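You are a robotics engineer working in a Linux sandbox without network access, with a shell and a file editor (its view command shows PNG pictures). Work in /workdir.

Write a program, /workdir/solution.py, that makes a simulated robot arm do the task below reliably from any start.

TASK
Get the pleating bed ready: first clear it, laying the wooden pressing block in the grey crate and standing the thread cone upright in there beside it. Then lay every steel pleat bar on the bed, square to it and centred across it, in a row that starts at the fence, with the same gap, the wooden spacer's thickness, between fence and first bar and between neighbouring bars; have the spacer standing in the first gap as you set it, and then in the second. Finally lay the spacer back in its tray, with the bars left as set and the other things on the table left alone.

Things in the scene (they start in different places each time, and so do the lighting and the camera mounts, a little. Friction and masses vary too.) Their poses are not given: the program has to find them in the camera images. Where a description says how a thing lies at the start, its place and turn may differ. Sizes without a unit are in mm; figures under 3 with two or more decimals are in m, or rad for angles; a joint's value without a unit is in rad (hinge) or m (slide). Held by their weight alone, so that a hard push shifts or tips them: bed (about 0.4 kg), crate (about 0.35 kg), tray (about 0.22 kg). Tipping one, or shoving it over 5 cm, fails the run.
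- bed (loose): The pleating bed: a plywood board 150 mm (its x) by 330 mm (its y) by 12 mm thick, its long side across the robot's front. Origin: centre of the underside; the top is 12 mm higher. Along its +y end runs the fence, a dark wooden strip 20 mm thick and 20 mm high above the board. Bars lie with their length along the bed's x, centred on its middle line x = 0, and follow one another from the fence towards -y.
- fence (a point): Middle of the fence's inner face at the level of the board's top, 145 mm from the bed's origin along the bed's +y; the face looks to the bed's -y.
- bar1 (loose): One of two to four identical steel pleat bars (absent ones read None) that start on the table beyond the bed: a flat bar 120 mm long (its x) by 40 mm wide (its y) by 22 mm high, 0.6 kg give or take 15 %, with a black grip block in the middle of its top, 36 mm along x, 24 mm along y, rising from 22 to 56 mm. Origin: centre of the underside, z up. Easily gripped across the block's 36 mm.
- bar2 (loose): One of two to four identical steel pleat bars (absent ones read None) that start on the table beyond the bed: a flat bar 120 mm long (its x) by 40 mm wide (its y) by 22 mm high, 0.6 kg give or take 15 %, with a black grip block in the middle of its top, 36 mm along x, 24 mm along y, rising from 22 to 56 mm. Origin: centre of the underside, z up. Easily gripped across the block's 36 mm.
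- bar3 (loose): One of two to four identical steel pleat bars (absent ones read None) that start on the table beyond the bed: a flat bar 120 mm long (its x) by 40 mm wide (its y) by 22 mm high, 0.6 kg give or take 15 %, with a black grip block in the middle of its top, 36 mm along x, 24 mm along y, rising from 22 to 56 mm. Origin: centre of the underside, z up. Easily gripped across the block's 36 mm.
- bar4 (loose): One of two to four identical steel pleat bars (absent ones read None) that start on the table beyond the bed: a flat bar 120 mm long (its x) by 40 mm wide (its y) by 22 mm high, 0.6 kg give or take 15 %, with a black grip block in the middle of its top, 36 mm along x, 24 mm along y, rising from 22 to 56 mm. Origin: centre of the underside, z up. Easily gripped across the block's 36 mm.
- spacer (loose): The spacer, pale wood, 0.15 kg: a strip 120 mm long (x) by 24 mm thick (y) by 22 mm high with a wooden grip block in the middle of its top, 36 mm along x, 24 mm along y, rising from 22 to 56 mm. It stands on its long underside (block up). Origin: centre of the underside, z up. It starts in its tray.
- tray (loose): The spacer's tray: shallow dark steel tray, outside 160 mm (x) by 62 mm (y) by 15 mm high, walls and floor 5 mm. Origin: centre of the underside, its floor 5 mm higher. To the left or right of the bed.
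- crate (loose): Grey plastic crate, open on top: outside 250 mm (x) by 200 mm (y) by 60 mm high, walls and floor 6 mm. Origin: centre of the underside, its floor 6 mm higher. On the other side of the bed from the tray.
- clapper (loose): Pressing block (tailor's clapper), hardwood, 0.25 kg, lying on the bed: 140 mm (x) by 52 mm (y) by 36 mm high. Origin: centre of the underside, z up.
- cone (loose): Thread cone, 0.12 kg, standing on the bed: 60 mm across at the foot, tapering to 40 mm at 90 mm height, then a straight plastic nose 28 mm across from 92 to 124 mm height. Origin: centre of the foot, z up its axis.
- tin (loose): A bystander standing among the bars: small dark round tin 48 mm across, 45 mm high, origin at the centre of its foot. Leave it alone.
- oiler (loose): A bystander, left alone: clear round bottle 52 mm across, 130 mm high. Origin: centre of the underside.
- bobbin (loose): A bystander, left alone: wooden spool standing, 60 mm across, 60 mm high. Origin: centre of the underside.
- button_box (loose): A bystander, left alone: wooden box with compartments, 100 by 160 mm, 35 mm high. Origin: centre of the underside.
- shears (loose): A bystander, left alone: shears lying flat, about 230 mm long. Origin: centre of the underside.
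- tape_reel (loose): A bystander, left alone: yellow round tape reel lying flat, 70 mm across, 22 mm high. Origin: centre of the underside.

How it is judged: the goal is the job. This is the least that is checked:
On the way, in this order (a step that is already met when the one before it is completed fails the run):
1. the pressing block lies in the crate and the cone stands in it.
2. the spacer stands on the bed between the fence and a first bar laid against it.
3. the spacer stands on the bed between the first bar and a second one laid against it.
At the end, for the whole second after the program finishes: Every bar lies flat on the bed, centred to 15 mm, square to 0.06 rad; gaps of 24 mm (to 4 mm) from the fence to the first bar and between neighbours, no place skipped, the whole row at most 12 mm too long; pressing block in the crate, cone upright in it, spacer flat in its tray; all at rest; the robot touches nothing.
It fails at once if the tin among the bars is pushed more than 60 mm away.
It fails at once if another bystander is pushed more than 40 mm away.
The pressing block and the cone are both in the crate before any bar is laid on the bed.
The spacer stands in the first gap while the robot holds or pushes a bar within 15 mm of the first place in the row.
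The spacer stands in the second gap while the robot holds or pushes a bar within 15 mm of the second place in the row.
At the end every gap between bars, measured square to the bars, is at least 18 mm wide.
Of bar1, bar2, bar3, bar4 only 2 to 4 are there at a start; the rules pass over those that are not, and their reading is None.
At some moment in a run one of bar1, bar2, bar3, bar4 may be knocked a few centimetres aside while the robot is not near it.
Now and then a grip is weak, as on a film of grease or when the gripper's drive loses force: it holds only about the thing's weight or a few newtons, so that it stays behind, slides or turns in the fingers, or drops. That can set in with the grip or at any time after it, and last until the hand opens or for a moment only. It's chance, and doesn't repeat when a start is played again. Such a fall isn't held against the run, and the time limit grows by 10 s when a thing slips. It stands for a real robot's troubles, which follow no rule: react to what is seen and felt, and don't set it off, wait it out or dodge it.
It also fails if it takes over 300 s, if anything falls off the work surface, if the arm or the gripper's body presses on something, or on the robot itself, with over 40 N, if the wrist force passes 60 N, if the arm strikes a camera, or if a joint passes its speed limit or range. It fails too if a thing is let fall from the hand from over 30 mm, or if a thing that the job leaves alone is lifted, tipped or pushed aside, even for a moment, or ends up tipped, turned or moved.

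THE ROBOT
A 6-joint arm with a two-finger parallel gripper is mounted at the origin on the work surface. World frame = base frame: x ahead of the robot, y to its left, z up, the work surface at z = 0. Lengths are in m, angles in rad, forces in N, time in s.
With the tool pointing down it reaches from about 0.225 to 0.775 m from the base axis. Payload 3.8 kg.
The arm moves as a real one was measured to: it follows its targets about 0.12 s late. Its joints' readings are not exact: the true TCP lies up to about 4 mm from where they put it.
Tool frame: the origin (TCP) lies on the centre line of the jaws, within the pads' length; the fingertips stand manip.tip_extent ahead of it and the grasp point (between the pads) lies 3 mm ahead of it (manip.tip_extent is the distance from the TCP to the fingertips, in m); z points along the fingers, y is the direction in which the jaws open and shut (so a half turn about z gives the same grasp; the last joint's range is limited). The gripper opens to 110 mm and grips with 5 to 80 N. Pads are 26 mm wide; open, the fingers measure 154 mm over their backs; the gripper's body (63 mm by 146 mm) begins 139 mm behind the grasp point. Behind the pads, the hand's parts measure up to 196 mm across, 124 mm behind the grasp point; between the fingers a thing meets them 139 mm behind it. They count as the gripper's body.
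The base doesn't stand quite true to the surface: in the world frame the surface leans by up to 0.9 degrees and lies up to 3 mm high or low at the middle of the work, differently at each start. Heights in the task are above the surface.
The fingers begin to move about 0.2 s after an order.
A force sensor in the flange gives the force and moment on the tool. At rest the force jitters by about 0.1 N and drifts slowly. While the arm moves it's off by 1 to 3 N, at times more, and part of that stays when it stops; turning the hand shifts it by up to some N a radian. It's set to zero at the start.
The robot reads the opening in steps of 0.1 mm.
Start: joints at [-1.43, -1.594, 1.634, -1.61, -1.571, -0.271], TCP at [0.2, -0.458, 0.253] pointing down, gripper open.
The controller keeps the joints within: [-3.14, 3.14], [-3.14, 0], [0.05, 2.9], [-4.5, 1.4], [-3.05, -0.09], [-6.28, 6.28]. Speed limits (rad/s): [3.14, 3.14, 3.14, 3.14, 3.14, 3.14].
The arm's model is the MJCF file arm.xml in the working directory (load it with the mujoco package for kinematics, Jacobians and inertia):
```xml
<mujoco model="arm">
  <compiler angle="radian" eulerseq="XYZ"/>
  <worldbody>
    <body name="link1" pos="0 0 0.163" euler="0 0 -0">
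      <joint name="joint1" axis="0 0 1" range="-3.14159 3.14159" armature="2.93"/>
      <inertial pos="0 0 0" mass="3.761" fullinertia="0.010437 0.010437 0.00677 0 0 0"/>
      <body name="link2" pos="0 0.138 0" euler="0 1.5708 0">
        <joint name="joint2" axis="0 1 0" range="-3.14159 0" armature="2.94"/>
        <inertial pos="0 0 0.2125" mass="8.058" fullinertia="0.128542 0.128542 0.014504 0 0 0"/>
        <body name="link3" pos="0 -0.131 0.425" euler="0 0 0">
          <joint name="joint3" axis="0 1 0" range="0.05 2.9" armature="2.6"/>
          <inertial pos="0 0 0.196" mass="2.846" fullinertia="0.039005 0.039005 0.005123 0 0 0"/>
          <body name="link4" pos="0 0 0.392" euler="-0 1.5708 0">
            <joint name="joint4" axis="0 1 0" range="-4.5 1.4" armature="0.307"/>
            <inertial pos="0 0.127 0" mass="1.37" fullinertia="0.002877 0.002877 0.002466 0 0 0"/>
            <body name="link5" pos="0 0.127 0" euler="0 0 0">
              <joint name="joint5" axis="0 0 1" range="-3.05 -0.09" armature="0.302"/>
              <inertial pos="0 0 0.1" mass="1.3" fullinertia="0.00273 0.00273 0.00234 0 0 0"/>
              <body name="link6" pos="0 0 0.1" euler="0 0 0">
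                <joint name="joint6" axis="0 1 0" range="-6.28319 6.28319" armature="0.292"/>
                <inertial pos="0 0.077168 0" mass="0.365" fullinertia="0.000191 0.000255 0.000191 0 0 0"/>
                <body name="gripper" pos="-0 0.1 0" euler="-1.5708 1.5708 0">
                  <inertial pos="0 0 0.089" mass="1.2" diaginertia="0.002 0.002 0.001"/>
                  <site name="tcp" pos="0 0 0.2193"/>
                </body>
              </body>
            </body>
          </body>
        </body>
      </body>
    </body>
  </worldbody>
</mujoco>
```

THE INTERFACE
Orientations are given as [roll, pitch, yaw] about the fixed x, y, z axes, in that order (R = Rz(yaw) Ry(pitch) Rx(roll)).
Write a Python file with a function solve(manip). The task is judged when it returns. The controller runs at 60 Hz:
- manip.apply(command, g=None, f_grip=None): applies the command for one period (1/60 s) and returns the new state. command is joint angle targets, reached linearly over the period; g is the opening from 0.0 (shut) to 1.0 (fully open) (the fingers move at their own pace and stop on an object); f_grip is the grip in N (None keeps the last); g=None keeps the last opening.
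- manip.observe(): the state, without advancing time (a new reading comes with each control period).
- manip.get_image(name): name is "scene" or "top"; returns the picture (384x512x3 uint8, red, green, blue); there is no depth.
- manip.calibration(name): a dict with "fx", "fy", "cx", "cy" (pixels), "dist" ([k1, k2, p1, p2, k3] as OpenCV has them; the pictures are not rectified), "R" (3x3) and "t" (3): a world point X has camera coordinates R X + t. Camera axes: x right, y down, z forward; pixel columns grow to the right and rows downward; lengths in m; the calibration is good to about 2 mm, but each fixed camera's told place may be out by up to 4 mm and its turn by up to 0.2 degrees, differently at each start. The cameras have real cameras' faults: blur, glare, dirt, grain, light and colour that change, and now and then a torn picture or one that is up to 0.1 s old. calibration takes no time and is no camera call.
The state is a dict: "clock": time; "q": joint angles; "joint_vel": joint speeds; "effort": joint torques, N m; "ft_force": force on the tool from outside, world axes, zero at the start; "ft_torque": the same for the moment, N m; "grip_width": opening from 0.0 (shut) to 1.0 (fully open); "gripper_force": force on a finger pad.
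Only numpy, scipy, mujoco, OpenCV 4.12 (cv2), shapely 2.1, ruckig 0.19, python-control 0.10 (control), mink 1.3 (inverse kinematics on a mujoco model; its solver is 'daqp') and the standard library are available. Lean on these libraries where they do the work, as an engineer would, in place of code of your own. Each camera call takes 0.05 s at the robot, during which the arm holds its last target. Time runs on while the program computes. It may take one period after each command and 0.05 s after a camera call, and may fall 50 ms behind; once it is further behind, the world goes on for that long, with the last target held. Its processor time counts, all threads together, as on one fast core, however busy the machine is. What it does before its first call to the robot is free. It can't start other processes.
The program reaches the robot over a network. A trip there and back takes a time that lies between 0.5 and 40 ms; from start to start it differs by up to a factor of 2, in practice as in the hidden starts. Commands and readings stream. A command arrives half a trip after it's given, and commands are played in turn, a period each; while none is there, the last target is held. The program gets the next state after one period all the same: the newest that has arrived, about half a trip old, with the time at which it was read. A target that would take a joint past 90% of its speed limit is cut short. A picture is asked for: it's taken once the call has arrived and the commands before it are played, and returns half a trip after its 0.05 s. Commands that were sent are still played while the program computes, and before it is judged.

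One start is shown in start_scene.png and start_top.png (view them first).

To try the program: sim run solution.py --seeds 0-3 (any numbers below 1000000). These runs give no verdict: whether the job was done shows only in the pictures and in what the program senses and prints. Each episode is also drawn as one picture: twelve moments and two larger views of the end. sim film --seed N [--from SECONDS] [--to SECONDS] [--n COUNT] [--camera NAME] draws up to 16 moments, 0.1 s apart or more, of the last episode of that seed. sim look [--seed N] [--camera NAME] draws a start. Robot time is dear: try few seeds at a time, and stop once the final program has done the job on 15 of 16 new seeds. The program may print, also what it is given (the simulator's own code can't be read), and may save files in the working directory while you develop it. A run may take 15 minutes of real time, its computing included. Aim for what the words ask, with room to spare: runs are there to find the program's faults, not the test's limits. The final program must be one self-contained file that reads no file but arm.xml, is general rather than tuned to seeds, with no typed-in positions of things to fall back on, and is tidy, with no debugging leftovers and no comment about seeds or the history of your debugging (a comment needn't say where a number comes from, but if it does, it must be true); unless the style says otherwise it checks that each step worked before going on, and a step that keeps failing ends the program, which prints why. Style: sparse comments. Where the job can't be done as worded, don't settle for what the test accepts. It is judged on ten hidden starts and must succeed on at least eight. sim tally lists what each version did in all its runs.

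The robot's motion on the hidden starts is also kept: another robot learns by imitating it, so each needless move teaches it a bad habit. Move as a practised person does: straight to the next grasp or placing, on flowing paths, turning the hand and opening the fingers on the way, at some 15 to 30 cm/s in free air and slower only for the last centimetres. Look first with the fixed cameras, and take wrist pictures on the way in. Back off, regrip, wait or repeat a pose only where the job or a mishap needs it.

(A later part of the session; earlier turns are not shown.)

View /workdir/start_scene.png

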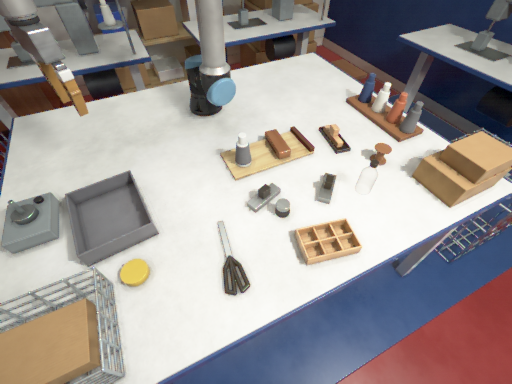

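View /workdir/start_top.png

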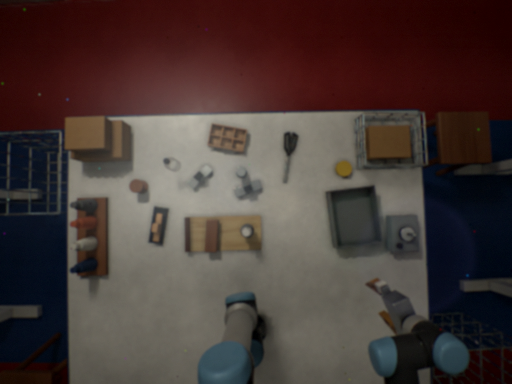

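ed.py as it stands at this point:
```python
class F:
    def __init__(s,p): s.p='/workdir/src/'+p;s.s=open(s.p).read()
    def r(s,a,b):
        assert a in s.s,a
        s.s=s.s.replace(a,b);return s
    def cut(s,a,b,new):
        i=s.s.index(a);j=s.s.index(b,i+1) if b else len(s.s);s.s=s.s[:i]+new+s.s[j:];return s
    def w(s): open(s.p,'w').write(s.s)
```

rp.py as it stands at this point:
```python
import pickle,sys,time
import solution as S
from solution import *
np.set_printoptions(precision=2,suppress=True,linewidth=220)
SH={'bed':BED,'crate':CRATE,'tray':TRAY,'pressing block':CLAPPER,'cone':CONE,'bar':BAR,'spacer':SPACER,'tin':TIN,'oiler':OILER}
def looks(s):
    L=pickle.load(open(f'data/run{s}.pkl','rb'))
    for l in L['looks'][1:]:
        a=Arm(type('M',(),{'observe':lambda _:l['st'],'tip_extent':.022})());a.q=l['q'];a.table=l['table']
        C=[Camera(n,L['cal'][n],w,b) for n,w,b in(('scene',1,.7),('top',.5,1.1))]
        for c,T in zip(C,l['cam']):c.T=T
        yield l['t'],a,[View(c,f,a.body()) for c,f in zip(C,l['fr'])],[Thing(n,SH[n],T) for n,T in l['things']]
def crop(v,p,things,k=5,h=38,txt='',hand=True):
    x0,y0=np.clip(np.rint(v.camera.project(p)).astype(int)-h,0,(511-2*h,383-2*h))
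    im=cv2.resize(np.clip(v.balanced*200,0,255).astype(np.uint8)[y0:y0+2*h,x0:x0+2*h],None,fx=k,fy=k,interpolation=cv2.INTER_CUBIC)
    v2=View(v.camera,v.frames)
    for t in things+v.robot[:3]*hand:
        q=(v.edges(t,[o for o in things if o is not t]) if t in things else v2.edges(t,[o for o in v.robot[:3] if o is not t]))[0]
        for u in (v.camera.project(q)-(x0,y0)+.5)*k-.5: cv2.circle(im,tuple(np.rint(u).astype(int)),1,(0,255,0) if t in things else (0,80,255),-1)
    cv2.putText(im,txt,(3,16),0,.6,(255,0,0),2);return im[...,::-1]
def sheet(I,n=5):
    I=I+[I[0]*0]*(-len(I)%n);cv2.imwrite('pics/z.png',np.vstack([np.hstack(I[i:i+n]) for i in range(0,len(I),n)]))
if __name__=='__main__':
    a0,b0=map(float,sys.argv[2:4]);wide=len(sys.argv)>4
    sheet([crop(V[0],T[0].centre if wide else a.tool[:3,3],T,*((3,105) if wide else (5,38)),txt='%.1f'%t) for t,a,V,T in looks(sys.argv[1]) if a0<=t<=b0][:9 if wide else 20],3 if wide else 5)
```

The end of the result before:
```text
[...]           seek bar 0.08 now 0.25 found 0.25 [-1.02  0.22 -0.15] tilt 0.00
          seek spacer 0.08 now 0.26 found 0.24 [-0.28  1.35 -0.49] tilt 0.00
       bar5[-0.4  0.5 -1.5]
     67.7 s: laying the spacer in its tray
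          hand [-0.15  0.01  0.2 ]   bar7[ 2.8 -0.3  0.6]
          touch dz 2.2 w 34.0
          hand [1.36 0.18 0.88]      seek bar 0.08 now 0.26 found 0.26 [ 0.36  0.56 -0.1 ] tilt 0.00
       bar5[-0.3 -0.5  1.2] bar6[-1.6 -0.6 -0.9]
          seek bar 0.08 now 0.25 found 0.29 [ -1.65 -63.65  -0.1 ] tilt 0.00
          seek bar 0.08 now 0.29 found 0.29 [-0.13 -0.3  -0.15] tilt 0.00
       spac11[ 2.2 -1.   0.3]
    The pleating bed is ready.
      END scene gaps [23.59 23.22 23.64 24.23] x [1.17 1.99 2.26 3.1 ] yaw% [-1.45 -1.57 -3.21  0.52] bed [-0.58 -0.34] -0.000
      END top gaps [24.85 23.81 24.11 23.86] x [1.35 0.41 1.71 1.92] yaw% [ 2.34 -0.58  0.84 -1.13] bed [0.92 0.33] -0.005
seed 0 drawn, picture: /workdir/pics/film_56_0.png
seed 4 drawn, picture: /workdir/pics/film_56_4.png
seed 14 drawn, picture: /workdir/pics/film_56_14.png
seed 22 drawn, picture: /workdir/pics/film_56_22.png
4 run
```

```bash
cd /workdir; cat > fe.py <<'E'
import pickle,sys,numpy as np,probe,matplotlib.pyplot as pl
from scipy.ndimage import label
ss=sys.argv[1].split(',');f,ax=pl.subplots(len(ss),5,figsize=(20,3.2*len(ss)),squeeze=False)
for r,s in enumerate(ss):
    S=pickle.load(open(f'data/run{s}.pkl','rb'))['st'];g=lambda k:np.array([x[k] for _,x in S]);C=np.array([probe.fk(q)[0] for q,_ in S]);v=np.diff(C,axis=0)*60
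    m,n=label((v[:,1]>.0005)&(v[:,1]<.03)&(abs(v[:,2])<.002)&(g('gripper_force')[1:]>3));c=0
    for k in range(1,n+1):
        i=np.flatnonzero(m==k)
        if len(i)<7 or c>4:continue
        j=np.arange(i[0]-25,min(i[-1]+12,len(S)));t=g('clock')[j]-g('clock')[i[0]];a=ax[r,c];c+=1;T=g('ft_torque');F=g('ft_force');b=i[3:12]
        a.plot(t,(T[j,0]-np.median(T[b,0]))/-.22,'r.-',ms=3);a.plot(t,-(F[j,1]-np.median(F[b,1])),'b',lw=.6);a.plot(t,(F[j,2]-np.median(F[b,2])),'g',lw=.6);a.plot(t,(T[j,2]-np.median(T[b,2]))/.06,'m',lw=.6);a.plot(t,(C[j,1]-C[i[0],1])*300,'k');a.set_ylim(-2,4);a.grid();a.set_title('%s t=%.1f'%(s,g('clock')[i[0]]))
pl.tight_layout();pl.savefig('pics/z2.png')
E
python fe.py 0,4,14,22
cat > t7.py <<'E'
from rp import *
I=[]
for s in (0,4,14,22):
    L=list(looks(s));t,a,V,T=L[-1]
    I+=[crop(V[0],transform(T[0].T,np.array([0,.03,.02])),T,7,45),crop(V[1],transform(T[0].T,np.array([0,.03,.02])),T,7,45)]
    t,a,V,T=L[-4];I+=[crop(V[0],transform(T[0].T,np.array([0,.03,.02])),[],7,45,hand=False)]
sheet(I,3)
E
python t7.py
```

View /workdir/pics/z2.png

View /workdir/pics/z.png

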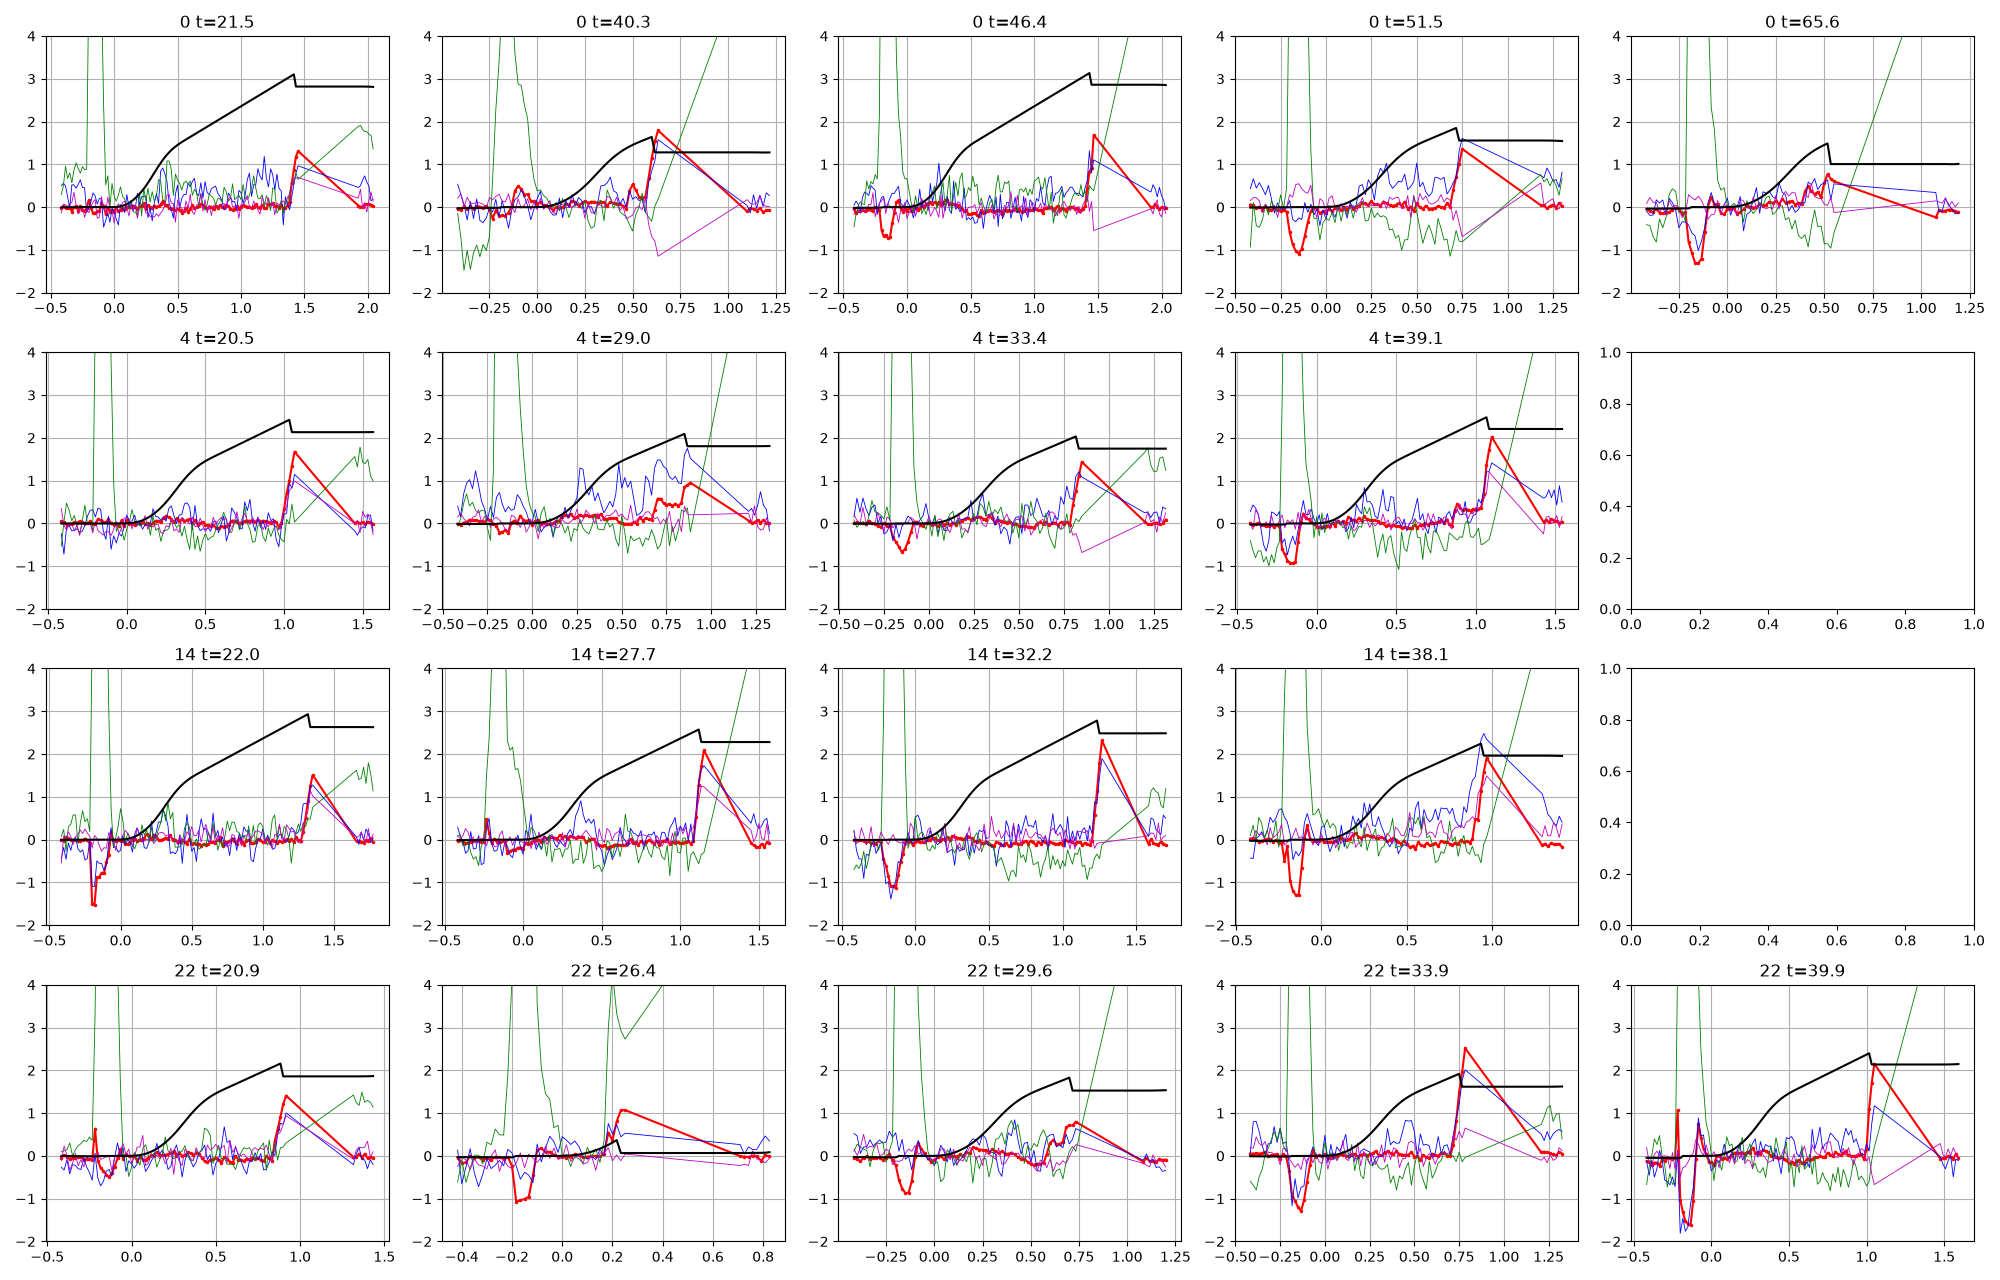

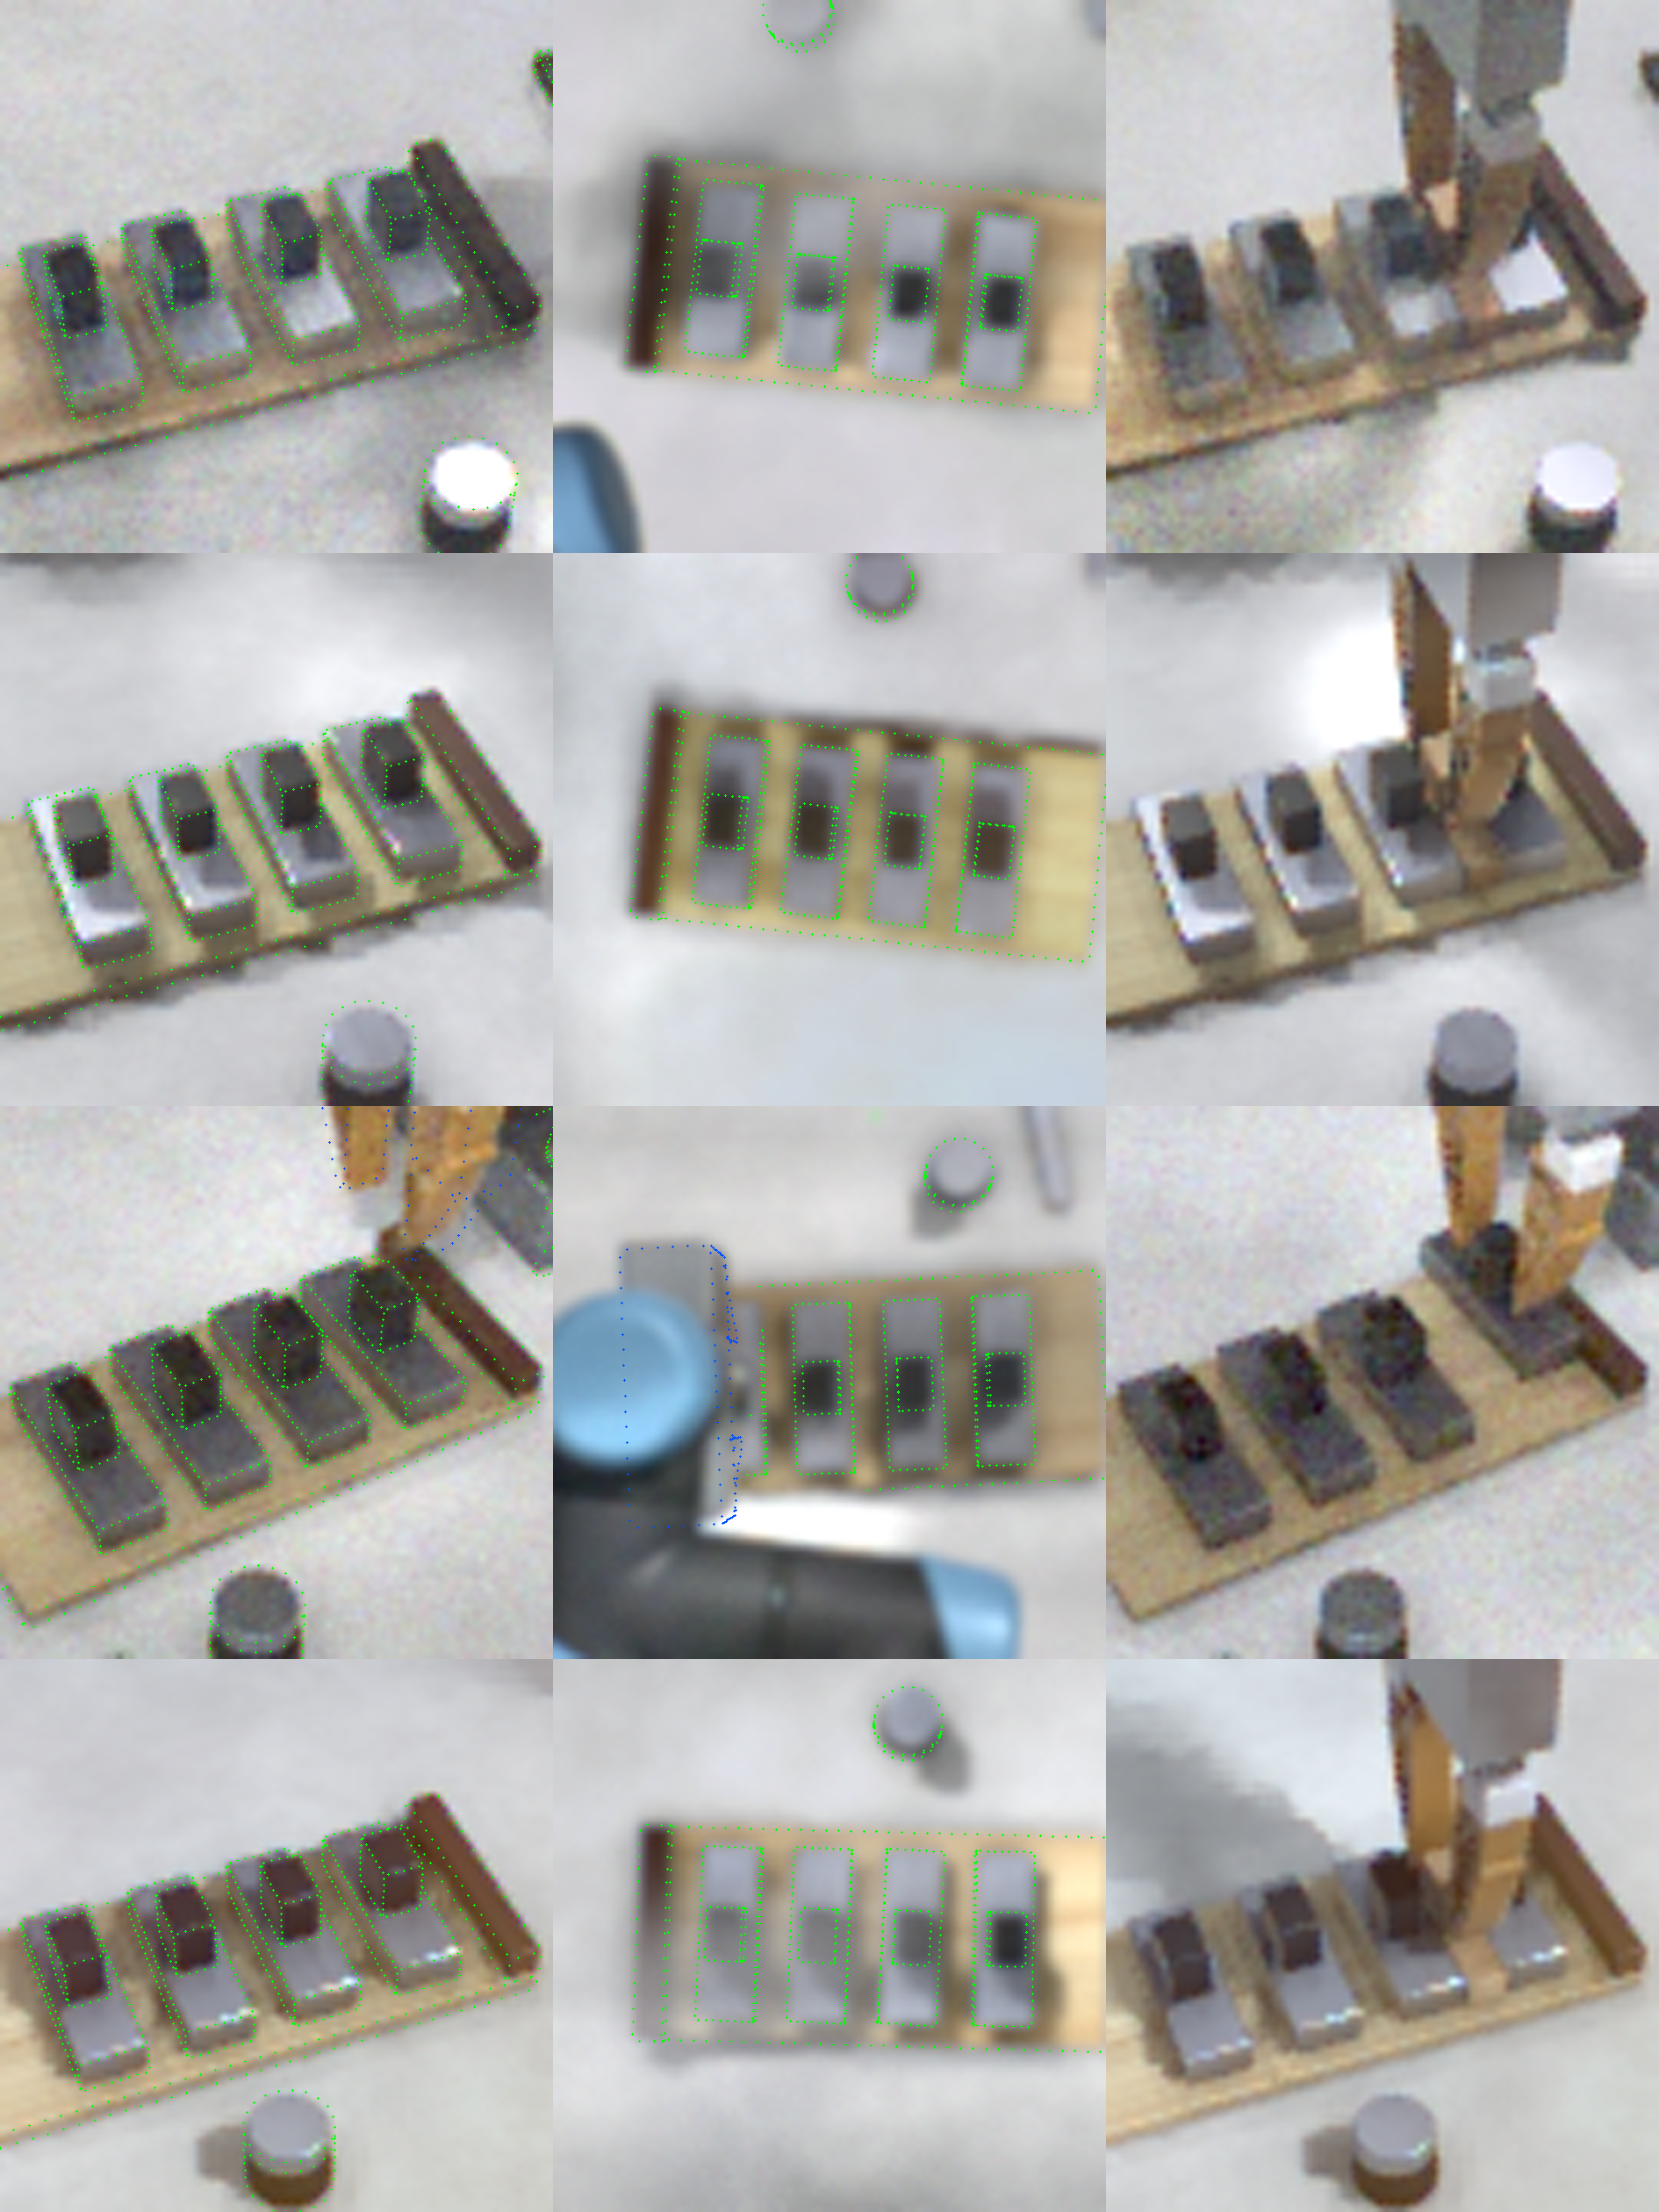

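```bash
cd /workdir; python - <<'E'
from ed import F
f=F('b_vision.py')
f.r("        self.colours = np.c_[0.1 * (r + g + b), 0.7 * (r - b), 0.4 * (r - 2 * g + b)]","        light = (r + g + b) / 3\n        self.colours = np.c_[LUM * light, np.c_[0.7 * (r - b), 0.4 * (r - 2 * g + b)] / (light[:, None] + 0.2) ** NORM]")
f.r("max(4.5,","max(SP,").r("+ 0.3 * np.eye(A","+ RID * np.eye(A").r("(6 * np.median","(ROB * np.median").r("def ridge","LUM,NORM,SP,RID,ROB=.3,0,4.5,.3,6\ndef ridge").w()
E
cat src/[a-d]_*.py > solution.py
cat > t8.py <<'E'
from rp import *
R={s:list(looks(s)) for s in (0,3,4,14,22)}
def run(p):
    S.LUM,S.NORM,S.SP,S.RID,S.ROB,b0,b1=p;rep=[[],[]];dif=[];bedd=[];tab=[]
    for s,L in R.items():
        seg={};key={};bd=[[],[]]
        for t,a,V,T in L:
            V[0].camera.blur,V[1].camera.blur=b0,b1
            for i,th in enumerate(T):
                if th.name!='bar':continue
                if np.linalg.norm(th.centre[:2]-a.tool[:2,3])<.02 or np.linalg.norm(th.centre-key.get(i,(0,0))[1])>.008: key[i]=(t,th.centre)
                if th.T[2,3]<.006 and t>16:continue
                for c,v in enumerate(V):
                    if v.exposure(th)>.9:
                        o=[x for x in T if x is not th];u=polish(th,[v],o,rounds=5) if p[0] else refine(th,[v],o,reaches=(1.2,1,.8));seg.setdefault((i,key[i][0],th.T[2,3]>.006),[[],[]])[c].append([*u.T[:2,3]*1e3,100*wrap(yaw_of(u.T)+1,np.pi)])
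        d=[]
        for k,m in seg.items():
            if max(np.ptp(np.array(x)[:,:2],axis=0).max() for x in m if x)>7:continue
            for c in(0,1):
                if len(m[c])>2 and k[2]: rep[c]+=list(m[c]-np.mean(m[c],0))
            if m[0] and m[1]: (d if k[2] else tab).append(np.mean(m[0],0)-np.mean(m[1],0))
        dif+=list(d-np.mean(d,0)*(1,1,0))
    rms=lambda x:np.sqrt(np.mean(np.square(x),0))
    return p,'rep',rms(rep[0]),rms(rep[1]),'diff',rms(dif),'table',rms(tab)
from multiprocessing import Pool
for r in Pool(4).map(run,[(0,0,4.5,.3,6,.7,1.1),(.3,0,4.5,.3,6,.7,1.1),(.3,1,4.5,.3,6,.7,1.1),(.15,1,4.5,.3,6,.7,1.1),(.15,0,4.5,.3,6,.7,1.1),(.6,1,4.5,.3,6,.7,1.1),(.3,1,4.5,.3,20,.7,1.1),(.3,1,4.5,1.5,6,.7,1.1),(.3,1,4.5,.08,6,.7,1.1),(.3,1,4.5,.3,6,.95,1.3),(.15,1,4.5,1.5,20,.95,1.3),(.3,1,4.5,.3,2.5,.7,1.1)]):print(*r)
E
export OMP_NUM_THREADS=1 OPENBLAS_NUM_THREADS=1; python t8.py
cat > t9.py <<'E'
from rp import *
I=[]
for s in (0,3,4,14,22):
    t,a,V,T=[l for l in looks(s) if np.linalg.norm(l[1].tool[:2,3]-l[3][2].T[:2,3])<.03][0]
    bed=T[0];o=''
    for v in V:
        for f in (polish,refine):
            u=f(bed,[v],T[1:]);o+=str(np.r_[relative(bed.T,u.T)[:2,3]*1e3,100*yaw_of(relative(bed.T,u.T))].round(1))
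        I+=[crop(v,transform(bed.T,np.array([0,y,.02])),T,10,22) for y in(.14,-.14)]
    print(s,o)
sheet(I,4)
E
python t9.py
```

View /workdir/pics/z.png

```text
0 [ 0.8  0.7 -0. ][ 0.2  2.  -0.2][ 0.1 -0.5  0.8][-2.   0.9  0.1]
3 [ 0.   0.1 -0. ][-0.8  1.9 -0. ]
4 [-0.2  0.5  0.1][-0.6 -0.7  0.5][ 1.2  0.6 -0.3][-1.4  0.2 -0.7]
14 [-0.3 -0.1  0.3][-0.9 -0.4  0.3][1.  0.3 0.3][ 3.5 -0.1  1. ]
22 [-0.  0.  0.][0.2 2.5 0.1][ 1.4 -0.1 -0.6][ 2.9 -0.1 -0. ]
multiprocessing.pool.RemoteTraceback: 
"""
Traceback (most recent call last):
  File "/workdir/t8.py", line 8, in run
    V[0].camera.blur,V[1].camera.blur=b0,b1
                     ~^^^
IndexError: list index out of range
"""

The above exception was the direct cause of the following exception:

Traceback (most recent call last):
  File "/workdir/t8.py", line 26, in <module>
    for r in Pool(4).map(run,[(0,0,4.5,.3,6,.7,1.1),(.3,0,4.5,.3,6,.7,1.1),(.3,1,4.5,.3,6,.7,1.1),(.15,1,4.5,.3,6,.7,1.1),(.15,0,4.5,.3,6,.7,1.1),(.6,1,4.5,.3,6,.7,1.1),(.3,1,4.5,.3,20,.7,1.1),(.3,1,4.5,1.5,6,.7,1.1),(.3,1,4.5,.08,6,.7,1.1),(.3,1,4.5,.3,6,.95,1.3),(.15,1,4.5,1.5,20,.95,1.3),(.3,1,4.5,.3,2.5,.7,1.1)]):print(*r)
             ~~~~~~~~~~~^^^^^^^^^^^^^^^^^^^^^^^^^^^^^^^^^^^^^^^^^^^^^^^^^^^^^^^^^^^^^^^^^^^^^^^^^^^^^^^^^^^^^^^^^^^^^^^^^^^^^^^^^^^^^^^^^^^^^^^^^^^^^^^^^^^^^^^^^^^^^^^^^^^^^^^^^^^^^^^^^^^^^^^^^^^^^^^^^^^^^^^^^^^^^^^^^^^^^^^^^^^^^^^^^^^^^^^^^^^^^^^^^^^^^^^^^^^^^^^^^^^^^^^^^^^^^^^^^^^^^^^^^^^^^^^^^^^^^^^^^^^^^^^^^^^^^^
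IndexError: list index out of range
```

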